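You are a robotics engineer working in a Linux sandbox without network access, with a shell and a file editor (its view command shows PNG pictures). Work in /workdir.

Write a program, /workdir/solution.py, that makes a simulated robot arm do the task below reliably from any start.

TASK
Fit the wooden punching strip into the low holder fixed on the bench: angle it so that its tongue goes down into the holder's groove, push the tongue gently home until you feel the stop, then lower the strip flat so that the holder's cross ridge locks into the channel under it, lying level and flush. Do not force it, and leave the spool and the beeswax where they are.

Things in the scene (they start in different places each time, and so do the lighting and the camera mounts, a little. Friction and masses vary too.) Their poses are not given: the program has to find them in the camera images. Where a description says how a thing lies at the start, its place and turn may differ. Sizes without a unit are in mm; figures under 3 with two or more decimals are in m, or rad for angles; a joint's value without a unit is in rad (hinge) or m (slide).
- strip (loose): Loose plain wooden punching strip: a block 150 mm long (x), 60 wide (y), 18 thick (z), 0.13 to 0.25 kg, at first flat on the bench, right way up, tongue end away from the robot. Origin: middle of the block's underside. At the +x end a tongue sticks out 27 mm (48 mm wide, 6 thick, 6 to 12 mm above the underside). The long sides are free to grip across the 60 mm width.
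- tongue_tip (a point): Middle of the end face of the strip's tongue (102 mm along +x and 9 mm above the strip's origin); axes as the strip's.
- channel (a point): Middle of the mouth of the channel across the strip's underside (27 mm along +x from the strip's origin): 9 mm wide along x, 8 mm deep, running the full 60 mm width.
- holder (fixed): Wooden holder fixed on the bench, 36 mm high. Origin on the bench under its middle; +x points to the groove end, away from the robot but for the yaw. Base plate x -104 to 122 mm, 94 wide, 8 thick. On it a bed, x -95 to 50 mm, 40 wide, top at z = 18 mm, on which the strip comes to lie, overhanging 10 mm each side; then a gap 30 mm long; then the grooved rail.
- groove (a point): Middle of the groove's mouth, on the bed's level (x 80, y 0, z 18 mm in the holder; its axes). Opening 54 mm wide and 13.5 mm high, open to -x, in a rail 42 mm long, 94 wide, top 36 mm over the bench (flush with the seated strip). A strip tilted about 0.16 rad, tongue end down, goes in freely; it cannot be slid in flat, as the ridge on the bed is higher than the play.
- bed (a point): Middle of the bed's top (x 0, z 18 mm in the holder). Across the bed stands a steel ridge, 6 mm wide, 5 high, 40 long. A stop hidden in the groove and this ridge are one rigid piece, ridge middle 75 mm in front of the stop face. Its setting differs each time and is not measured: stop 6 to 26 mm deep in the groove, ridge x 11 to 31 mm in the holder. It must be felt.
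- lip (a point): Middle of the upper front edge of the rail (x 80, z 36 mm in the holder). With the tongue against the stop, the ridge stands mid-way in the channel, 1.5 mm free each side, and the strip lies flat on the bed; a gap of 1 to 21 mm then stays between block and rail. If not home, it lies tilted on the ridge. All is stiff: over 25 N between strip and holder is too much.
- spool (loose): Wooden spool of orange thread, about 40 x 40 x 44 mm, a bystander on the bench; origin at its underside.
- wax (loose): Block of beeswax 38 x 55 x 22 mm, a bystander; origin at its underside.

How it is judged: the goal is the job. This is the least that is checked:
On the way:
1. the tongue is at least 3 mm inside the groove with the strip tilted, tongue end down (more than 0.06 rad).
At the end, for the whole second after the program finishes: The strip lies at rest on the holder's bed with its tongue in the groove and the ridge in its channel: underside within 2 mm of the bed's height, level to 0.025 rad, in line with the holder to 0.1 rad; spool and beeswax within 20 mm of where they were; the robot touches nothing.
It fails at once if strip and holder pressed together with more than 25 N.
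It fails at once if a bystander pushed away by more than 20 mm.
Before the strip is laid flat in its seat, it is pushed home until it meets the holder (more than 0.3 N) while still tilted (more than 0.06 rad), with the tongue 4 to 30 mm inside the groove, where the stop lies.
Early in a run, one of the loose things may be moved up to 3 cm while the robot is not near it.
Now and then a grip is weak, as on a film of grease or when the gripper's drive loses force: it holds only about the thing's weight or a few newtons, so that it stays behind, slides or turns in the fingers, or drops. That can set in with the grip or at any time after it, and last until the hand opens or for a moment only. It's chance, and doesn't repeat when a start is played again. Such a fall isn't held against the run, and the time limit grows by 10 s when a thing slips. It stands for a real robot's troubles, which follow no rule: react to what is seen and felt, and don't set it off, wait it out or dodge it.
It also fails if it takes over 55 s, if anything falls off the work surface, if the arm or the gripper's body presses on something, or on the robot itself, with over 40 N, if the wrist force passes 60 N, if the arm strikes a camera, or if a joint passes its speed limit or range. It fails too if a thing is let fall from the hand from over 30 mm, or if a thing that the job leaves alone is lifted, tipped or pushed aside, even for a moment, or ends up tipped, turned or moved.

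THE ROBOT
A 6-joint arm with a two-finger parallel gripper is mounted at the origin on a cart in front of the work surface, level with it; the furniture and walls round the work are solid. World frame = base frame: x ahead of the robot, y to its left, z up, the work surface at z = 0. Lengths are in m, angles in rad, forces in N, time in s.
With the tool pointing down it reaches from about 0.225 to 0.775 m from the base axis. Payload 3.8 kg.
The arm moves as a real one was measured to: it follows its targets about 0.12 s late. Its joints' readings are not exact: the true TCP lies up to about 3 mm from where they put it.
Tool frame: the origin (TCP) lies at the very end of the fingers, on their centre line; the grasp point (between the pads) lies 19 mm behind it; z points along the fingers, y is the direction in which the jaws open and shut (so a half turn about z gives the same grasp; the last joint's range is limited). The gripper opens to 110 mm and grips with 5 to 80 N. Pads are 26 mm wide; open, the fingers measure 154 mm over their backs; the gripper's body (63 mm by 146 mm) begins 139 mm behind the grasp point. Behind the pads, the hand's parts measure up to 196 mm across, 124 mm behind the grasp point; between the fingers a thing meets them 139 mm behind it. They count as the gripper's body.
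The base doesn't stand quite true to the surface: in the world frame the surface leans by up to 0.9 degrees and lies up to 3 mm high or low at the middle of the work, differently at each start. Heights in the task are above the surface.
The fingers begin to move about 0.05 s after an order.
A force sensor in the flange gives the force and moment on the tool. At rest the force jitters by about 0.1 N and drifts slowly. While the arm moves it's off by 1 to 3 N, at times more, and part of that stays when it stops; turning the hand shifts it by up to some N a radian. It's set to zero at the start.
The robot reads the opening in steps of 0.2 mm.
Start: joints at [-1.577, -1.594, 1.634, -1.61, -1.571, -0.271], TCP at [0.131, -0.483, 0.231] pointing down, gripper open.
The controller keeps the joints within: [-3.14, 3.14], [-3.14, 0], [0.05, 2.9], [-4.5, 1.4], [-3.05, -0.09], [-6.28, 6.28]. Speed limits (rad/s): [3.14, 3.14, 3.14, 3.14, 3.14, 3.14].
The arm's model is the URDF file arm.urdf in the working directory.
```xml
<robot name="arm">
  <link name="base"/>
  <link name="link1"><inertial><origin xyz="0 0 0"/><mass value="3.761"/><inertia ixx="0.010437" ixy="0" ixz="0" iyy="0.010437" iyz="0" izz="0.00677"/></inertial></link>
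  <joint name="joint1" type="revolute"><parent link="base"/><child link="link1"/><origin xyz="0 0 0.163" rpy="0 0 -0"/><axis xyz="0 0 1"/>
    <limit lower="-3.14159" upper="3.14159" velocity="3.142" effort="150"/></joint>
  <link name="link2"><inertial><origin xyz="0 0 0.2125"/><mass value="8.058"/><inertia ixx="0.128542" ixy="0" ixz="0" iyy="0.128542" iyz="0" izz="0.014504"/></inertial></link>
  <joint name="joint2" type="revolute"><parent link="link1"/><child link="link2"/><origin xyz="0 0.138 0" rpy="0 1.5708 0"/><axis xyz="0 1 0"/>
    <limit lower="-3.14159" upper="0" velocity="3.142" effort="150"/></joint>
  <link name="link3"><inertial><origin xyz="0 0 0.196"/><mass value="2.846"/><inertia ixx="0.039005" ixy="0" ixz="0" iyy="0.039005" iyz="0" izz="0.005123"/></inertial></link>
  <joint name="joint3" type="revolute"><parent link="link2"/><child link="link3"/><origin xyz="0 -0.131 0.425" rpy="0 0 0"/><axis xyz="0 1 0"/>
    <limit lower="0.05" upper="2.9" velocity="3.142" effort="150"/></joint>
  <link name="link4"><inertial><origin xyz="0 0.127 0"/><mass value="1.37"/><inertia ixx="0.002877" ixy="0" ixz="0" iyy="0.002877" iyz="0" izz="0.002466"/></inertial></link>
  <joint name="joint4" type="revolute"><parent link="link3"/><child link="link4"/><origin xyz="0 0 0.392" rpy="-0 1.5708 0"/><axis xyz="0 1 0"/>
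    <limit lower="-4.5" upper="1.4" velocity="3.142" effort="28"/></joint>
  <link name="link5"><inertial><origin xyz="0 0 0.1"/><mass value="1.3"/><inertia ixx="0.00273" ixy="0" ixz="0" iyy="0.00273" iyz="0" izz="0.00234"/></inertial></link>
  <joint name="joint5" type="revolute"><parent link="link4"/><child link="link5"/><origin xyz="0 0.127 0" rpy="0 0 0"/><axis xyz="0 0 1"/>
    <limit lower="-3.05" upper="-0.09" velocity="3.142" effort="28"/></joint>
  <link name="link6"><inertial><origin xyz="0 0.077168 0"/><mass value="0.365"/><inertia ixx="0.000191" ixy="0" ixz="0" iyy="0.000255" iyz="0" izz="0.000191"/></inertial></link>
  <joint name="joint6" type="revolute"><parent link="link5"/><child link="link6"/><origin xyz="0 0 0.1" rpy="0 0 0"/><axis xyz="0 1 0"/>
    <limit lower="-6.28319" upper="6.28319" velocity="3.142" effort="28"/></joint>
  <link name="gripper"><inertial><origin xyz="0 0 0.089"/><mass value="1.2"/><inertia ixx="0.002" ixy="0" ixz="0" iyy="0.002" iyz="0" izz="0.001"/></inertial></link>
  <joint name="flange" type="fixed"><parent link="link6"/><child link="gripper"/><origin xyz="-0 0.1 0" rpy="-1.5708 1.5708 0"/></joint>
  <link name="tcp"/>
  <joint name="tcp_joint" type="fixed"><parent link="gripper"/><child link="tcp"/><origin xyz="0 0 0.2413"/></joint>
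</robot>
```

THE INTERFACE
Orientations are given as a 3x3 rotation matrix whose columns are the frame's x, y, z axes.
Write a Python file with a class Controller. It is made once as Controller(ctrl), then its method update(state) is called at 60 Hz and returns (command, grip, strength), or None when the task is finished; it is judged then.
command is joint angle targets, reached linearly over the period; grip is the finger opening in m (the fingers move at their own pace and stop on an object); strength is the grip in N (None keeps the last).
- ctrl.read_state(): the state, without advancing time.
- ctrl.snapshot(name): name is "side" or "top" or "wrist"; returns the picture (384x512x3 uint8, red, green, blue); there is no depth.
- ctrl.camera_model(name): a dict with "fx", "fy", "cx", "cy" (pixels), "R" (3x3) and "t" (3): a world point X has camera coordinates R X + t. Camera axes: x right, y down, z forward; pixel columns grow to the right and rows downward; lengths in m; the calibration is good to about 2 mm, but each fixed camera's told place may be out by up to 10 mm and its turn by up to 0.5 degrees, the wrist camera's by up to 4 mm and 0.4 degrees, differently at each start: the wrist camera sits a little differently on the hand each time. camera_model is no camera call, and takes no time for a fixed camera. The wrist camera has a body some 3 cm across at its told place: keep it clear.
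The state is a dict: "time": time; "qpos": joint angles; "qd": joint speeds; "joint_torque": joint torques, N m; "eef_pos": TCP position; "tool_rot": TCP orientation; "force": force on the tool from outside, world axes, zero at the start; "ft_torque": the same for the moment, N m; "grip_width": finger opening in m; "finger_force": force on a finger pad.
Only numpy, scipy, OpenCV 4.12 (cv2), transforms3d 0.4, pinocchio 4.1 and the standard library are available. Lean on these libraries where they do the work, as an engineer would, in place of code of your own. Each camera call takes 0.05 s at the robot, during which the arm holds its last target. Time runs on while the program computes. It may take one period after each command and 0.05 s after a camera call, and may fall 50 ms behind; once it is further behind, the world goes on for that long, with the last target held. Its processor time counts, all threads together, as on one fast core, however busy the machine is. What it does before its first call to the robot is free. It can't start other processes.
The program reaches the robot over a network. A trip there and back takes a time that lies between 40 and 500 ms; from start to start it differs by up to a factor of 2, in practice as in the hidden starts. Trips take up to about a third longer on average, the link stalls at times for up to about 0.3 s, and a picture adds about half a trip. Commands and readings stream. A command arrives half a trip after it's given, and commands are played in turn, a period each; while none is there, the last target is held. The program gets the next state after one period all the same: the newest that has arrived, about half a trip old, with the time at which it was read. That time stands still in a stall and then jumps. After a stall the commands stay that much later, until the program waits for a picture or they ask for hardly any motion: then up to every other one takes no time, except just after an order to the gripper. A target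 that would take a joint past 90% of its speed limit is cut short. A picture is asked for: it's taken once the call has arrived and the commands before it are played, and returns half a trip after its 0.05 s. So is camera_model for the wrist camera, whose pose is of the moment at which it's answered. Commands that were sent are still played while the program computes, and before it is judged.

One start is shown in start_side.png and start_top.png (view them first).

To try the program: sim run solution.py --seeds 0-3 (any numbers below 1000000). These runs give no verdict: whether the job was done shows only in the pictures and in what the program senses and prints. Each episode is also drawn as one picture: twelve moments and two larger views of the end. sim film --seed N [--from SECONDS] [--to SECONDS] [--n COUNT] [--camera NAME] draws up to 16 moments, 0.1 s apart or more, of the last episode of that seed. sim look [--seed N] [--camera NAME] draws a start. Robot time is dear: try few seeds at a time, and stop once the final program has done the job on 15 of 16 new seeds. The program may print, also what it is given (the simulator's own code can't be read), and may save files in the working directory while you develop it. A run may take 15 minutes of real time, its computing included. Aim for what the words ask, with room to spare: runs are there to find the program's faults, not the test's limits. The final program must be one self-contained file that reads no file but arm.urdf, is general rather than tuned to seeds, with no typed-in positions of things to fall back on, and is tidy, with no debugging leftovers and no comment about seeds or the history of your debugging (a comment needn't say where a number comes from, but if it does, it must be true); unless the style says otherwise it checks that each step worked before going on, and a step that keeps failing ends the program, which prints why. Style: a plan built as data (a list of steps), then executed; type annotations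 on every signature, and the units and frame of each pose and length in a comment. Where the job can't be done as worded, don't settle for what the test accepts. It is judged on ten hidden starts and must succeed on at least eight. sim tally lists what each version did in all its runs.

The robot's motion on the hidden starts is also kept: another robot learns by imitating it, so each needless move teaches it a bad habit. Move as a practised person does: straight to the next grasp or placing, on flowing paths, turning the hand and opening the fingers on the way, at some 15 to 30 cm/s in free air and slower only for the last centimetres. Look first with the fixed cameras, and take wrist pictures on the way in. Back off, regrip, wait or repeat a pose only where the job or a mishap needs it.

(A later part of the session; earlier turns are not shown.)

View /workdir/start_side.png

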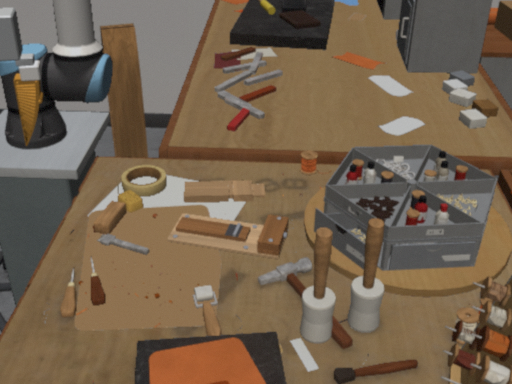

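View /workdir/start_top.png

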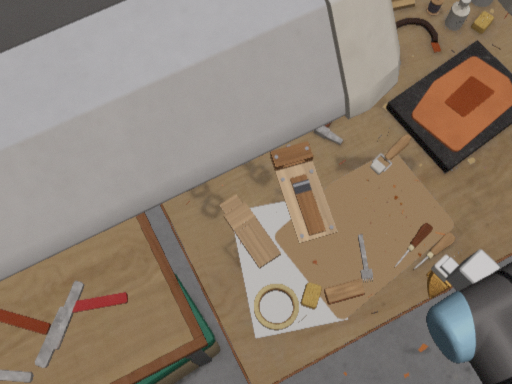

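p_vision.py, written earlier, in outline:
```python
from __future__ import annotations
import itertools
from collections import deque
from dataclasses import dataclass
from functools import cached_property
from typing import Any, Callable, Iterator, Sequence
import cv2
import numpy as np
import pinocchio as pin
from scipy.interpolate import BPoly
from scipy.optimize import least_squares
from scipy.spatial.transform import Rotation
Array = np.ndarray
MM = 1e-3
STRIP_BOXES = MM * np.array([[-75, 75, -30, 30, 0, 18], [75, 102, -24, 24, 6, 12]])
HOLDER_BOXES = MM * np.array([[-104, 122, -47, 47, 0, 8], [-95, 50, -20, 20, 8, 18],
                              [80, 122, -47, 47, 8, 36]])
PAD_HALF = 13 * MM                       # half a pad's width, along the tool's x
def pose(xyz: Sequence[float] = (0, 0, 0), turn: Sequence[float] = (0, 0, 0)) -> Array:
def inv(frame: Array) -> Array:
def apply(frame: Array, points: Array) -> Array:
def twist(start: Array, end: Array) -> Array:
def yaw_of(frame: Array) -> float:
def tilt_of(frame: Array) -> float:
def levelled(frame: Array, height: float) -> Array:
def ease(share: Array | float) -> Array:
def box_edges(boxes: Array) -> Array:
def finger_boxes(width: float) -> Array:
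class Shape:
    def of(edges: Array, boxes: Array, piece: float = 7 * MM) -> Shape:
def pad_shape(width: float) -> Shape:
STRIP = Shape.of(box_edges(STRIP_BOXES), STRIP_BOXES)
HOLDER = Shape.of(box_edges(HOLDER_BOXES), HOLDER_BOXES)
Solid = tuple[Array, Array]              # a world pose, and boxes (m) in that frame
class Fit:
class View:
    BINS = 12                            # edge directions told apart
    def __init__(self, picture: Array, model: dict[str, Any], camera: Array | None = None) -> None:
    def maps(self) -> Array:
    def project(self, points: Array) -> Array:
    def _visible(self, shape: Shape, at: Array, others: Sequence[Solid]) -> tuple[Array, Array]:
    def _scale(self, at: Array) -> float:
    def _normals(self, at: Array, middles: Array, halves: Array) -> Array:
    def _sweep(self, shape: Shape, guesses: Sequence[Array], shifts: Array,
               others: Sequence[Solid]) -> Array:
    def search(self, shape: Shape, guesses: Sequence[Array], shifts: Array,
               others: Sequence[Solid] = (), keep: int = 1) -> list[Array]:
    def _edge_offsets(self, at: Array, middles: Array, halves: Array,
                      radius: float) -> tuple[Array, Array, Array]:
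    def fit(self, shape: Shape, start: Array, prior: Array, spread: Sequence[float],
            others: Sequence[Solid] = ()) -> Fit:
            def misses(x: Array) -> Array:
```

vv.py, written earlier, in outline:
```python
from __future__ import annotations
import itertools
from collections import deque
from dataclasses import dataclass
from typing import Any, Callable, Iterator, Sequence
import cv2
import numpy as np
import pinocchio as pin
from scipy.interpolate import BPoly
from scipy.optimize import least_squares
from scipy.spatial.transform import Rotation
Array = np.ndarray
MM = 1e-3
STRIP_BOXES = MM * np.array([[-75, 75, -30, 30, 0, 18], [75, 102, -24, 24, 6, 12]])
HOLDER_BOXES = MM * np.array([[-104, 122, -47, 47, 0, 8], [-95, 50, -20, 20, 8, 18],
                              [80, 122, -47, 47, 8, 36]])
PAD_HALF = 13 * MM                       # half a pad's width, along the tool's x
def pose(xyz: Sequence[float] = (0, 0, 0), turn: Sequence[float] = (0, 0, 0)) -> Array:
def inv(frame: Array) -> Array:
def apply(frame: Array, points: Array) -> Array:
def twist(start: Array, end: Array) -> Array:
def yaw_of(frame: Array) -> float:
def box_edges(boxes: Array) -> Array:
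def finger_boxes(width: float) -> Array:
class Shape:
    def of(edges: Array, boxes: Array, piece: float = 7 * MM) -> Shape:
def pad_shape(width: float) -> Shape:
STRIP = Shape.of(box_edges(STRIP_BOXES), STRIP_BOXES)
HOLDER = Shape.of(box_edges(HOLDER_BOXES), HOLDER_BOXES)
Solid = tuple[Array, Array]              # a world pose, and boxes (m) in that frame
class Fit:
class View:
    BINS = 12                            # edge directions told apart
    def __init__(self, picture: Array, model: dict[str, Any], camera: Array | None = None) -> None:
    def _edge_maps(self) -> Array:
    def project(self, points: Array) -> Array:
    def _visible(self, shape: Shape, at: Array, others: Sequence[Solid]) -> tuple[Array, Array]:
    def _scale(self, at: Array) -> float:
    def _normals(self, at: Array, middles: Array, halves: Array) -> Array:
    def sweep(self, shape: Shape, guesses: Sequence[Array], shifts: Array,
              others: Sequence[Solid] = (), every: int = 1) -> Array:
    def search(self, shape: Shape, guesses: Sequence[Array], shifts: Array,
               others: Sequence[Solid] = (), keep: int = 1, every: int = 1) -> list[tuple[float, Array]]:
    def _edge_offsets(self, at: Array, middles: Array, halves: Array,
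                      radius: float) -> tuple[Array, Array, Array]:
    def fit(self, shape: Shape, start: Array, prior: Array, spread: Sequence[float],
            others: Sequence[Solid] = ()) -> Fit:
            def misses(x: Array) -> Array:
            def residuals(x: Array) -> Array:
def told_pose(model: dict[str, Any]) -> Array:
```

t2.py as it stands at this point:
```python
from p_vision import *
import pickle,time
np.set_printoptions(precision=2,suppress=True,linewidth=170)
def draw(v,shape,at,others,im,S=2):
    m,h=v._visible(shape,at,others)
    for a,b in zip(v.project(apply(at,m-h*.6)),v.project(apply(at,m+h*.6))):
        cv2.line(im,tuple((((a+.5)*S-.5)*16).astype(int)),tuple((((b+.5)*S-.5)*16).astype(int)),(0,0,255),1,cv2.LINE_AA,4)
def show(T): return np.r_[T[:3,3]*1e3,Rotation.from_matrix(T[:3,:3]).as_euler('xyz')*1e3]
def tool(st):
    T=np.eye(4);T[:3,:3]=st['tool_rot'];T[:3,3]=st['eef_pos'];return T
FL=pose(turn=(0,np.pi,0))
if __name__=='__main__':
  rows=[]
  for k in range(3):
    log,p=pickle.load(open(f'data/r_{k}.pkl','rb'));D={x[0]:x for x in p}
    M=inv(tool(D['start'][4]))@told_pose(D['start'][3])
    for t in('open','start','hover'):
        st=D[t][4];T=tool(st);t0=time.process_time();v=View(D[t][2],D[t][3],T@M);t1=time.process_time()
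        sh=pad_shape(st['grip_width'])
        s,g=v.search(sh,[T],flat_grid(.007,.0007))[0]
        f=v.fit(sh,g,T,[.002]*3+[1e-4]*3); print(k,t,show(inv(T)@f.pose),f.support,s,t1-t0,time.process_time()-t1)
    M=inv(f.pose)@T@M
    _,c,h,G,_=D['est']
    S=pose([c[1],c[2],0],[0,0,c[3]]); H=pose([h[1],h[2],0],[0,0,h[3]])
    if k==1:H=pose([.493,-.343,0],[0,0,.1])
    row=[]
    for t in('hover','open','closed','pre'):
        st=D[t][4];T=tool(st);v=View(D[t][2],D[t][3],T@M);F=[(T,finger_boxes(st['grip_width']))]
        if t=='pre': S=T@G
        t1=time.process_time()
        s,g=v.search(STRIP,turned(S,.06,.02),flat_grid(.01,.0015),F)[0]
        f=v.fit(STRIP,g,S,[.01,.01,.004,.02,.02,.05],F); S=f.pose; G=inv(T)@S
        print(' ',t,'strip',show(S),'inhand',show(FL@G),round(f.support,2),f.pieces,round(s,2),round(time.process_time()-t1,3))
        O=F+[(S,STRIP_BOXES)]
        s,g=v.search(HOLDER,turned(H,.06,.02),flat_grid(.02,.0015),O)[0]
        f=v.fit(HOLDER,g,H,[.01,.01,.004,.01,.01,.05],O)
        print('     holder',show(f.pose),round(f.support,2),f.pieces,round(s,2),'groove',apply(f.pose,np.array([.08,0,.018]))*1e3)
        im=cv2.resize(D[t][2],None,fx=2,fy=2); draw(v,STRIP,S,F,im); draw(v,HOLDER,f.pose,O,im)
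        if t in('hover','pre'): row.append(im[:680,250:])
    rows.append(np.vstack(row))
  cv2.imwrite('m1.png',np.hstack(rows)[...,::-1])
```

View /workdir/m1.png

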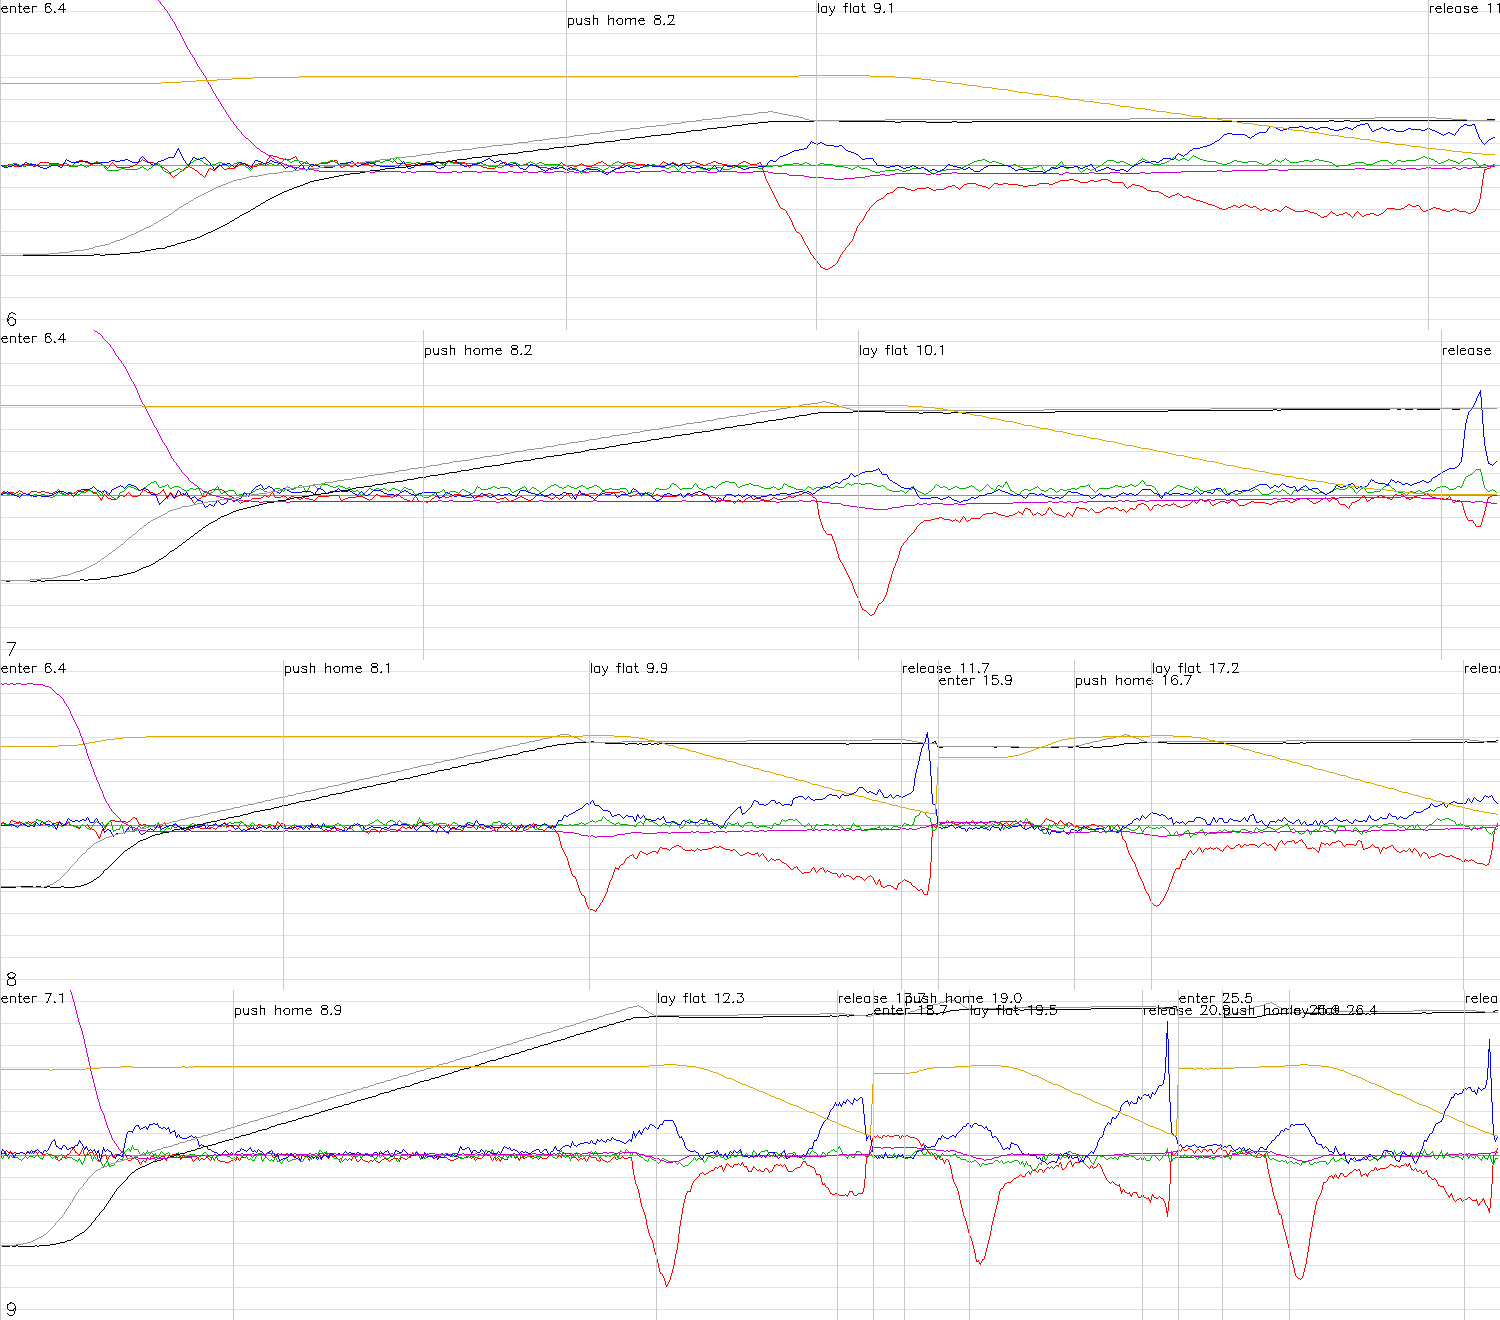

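```bash
cd /workdir; cat p_vision.py p_survey.py > vv.py; sed -i 's/from p_vision import/from vv import/' t2.py; cat > t6.py <<'E'
from t2 import *
def offs(v,shape,S,F):
    m,hh=v._visible(shape,S,F);n,o,w=v._edge_offsets(S,m,hh,1.5)
    K=[tuple(np.where(abs(b)>0,99,a*1e3).round()) for a,b in zip(m,hh)]
    for key in sorted(set(K)):
        sel=[k==key for k in K];print('      ',np.array(key),n[sel][0],'%.2f'%np.median(o[sel]),sum(sel),'w %.1f'%w[sel].mean())
ims=[]
for k in (6,7,8,9):
    log,p=pickle.load(open(f'data/r_{k}.pkl','rb'))
    tag,im,wm,st,T,M,S,H,G=p[2]
    v=View(im,wm,T@M);F=[(T,finger_boxes(st['grip_width']))]
    f=v.fit(STRIP,S,S,(0.02, 0.02, 0.01, 0.05, 0.1, 0.2),F+[(H,HOLDER_BOXES[2:])]);S=f.pose;O=F+[(S,STRIP_BOXES)]
    h=v.fit(HOLDER,H,H,(0.02, 0.02, 4 * MM, 0.005, 0.005, 0.05),O);print(k,'S',show(S),'H',show(H),show(h.pose),'bench strip',show(p[1][6]),'H sight',show(p[1][7]))
    offs(v,STRIP,S,F+[(H,HOLDER_BOXES[2:])]);offs(v,HOLDER,h.pose,O)
    I=cv2.resize(im,None,fx=6,fy=6,interpolation=cv2.INTER_NEAREST);ims.append(I[100:900,1000:1800])
cv2.imwrite('m1.png',np.vstack([np.hstack(ims[:2]),np.hstack(ims[2:])])[...,::-1])
E
python3 t6.py
```

View /workdir/m1.png

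View /workdir/pics/film_11_10.png

```text
6 S [ 509.22 -192.63   21.37   26.19  -18.45   71.5 ] H [ 522.6  -191.92    1.06    7.24   -2.48   73.36] [ 522.62 -192.52    0.96    8.64   -7.47   76.24] bench strip [ 435.54 -388.41   -2.61    1.36   -5.59   57.46] H sight [ 519.36 -190.89    0.24    6.61   -1.14   81.29]
       [-75.  99.  18.] [-0.01 -1.  ] 0.12 9 w 1.0
       [75. 99.  0.] [-0. -1.] -0.63 2 w 1.0
       [75. 99. 12.] [-0. -1.] -0.23 7 w 1.0
       [75. 99. 18.] [-0. -1.] 0.19 9 w 1.0
       [ 99. -30.  18.] [1.   0.01] -0.04 21 w 1.0
       [ 99. -24.  12.] [1. 0.] 0.57 3 w 1.0
       [99. 24. 12.] [ 1.   -0.04] -0.12 3 w 1.0
       [99. 30. 18.] [ 1.   -0.05] -0.02 21 w 0.9
       [-104.   99.    8.] [-0.01 -1.  ] 0.09 3 w 1.0
       [80. 99.  8.] [-0. -1.] 0.17 6 w 1.0
       [80. 99. 36.] [-0. -1.] -0.49 13 w 1.0
       [ 99. -47.   8.] [1.   0.02] -0.27 15 w 1.0
       [ 99. -47.  36.] [1.   0.02] 0.57 6 w 1.0
       [99. 47.  8.] [ 1.   -0.06] 0.08 26 w 1.0
       [99. 47. 36.] [ 1.   -0.07] -0.06 6 w 1.0
       [122.  99.  36.] [-0. -1.] 0.10 13 w 1.0
7 S [ 504.16 -226.57   17.21    2.55   -5.13  117.07] H [ 510.96 -226.11   -1.29   -2.05   -0.98  119.  ] [ 510.79 -226.68   -0.66   -1.8    -0.74  120.33] bench strip [ 512.96 -378.59   -1.94    0.26    1.65 -123.76] H sight [ 509.13 -225.5    -2.3    -1.9     0.31  124.06]
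       [-75.  99.  18.] [ 0. -1.] 0.02 9 w 0.9
       [75. 99.  0.] [ 0. -1.] -0.74 2 w 1.0
       [75. 99. 12.] [ 0. -1.] -0.21 7 w 1.0
       [75. 99. 18.] [ 0. -1.] 0.11 9 w 1.0
       [ 99. -30.  18.] [1.   0.01] 0.01 21 w 0.9
       [ 99. -24.   6.] [1. 0.] 0.04 2 w 1.0
       [ 99. -24.  12.] [1. 0.] 0.00 2 w 1.0
       [99. 24. 12.] [ 1.   -0.04] -0.01 2 w 0.8
       [99. 30. 18.] [ 1.   -0.05] 0.05 21 w 0.8
       [-104.   99.    8.] [ 0. -1.] -0.09 13 w 1.0
       [-95. -20.  99.] [-1.   -0.02] 0.03 1 w 1.0
       [-95.  99.  18.] [ 0. -1.] 0.17 6 w 1.0
       [80. 99.  8.] [-0. -1.] -0.05 6 w 1.0
       [80. 99. 36.] [-0. -1.] -0.01 13 w 1.0
       [ 99. -47.   8.] [1.   0.02] -0.28 14 w 1.0
       [ 99. -47.  36.] [1.   0.02] 0.39 6 w 1.0
       [ 99. -20.  18.] [ 1. -0.] -0.06 1 w 1.0
       [99. 20. 18.] [ 1.   -0.04] -0.34 1 w 1.0
       [99. 47.  8.] [ 1.   -0.06] 0.10 26 w 1.0
       [99. 47. 36.] [ 1.   -0.06] -0.28 6 w 1.0
       [122.  99.  36.] [-0. -1.] -0.07 13 w 1.0
8 S [ 523.49 -313.65   20.75  -16.32   35.91  123.34] H [ 530.13 -312.61   -1.52   -2.58    1.78  117.07] [ 530.42 -312.78   -1.15   -2.87   -3.66  117.89] bench strip [ 512.09 -154.1    -1.21    0.23   -0.75  184.09] H sight [ 533.8  -312.55   -2.37   -1.93    3.19  113.74]
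       [-75.  99.  18.] [ 0. -1.] -0.11 9 w 1.0
       [75. 99. 18.] [-0.01 -1.  ] 0.00 9 w 1.0
       [ 99. -30.  18.] [ 1. -0.] 0.02 21 w 0.9
       [ 99. -24.   6.] [ 1. -0.] 0.04 2 w 1.0
       [ 99. -24.  12.] [ 1. -0.] 0.13 2 w 1.0
       [99. 24. 12.] [ 1.   -0.04] -0.36 2 w 1.0
       [99. 30. 18.] [ 1.   -0.05] 0.03 21 w 1.0
       [-104.   99.    8.] [ 0. -1.] 0.19 13 w 1.0
       [80. 99.  8.] [-0. -1.] -0.11 6 w 1.0
       [80. 99. 36.] [-0. -1.] -0.41 13 w 1.0
       [ 99. -47.   8.] [1.   0.02] -0.19 15 w 1.0
       [ 99. -47.  36.] [1.   0.02] -0.06 6 w 1.0
       [99. 47.  8.] [ 1.   -0.06] 0.12 26 w 1.0
       [99. 47. 36.] [ 1.   -0.06] -0.04 6 w 1.0
       [122.  99.  36.] [-0. -1.] 0.49 13 w 1.0
9 S [ 518.29 -172.57   22.28   -0.78   24.98 -161.71] H [ 514.21 -172.35    0.64    0.26   12.21 -164.71] [ 514.22 -172.92    0.4    -2.43   11.44 -162.73] bench strip [ 534.91 -346.32   -0.62   -0.69   -0.28  492.89] H sight [ 511.06 -172.39    0.18    2.16   13.63 -163.17]
       [-75.  99.  18.] [-0. -1.] 1.30 9 w 1.0
       [75. 99.  0.] [-0. -1.] -0.21 2 w 1.0
       [75. 99. 12.] [-0. -1.] -0.10 7 w 1.0
       [75. 99. 18.] [-0. -1.] -0.10 9 w 1.0
       [ 99. -30.  18.] [ 1. -0.] 0.01 21 w 1.0
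       [99. 30. 18.] [ 1.   -0.05] -0.01 21 w 1.0
       [-104.   99.    8.] [-0. -1.] 0.06 13 w 1.0
       [-95. -20.  99.] [-1.   -0.03] 0.01 1 w 1.0
       [-95.  99.  18.] [-0. -1.] -0.27 6 w 1.0
       [80. 99. 36.] [-0. -1.] 0.06 13 w 1.0
       [ 99. -47.   8.] [1.   0.01] 0.01 13 w 1.0
       [ 99. -47.  36.] [1.   0.01] 0.12 6 w 1.0
       [ 99. -20.   8.] [ 1.   -0.01] -0.02 1 w 1.0
       [ 99. -20.  18.] [ 1.   -0.01] 0.12 2 w 1.0
       [99. 20. 18.] [ 1.   -0.04] -0.34 2 w 1.0
       [99. 47.  8.] [ 1.   -0.06] 0.10 26 w 1.0
       [99. 47. 36.] [ 1.   -0.06] -0.42 6 w 1.0
       [122.  99.  36.] [-0. -1.] 0.03 13 w 1.0
```

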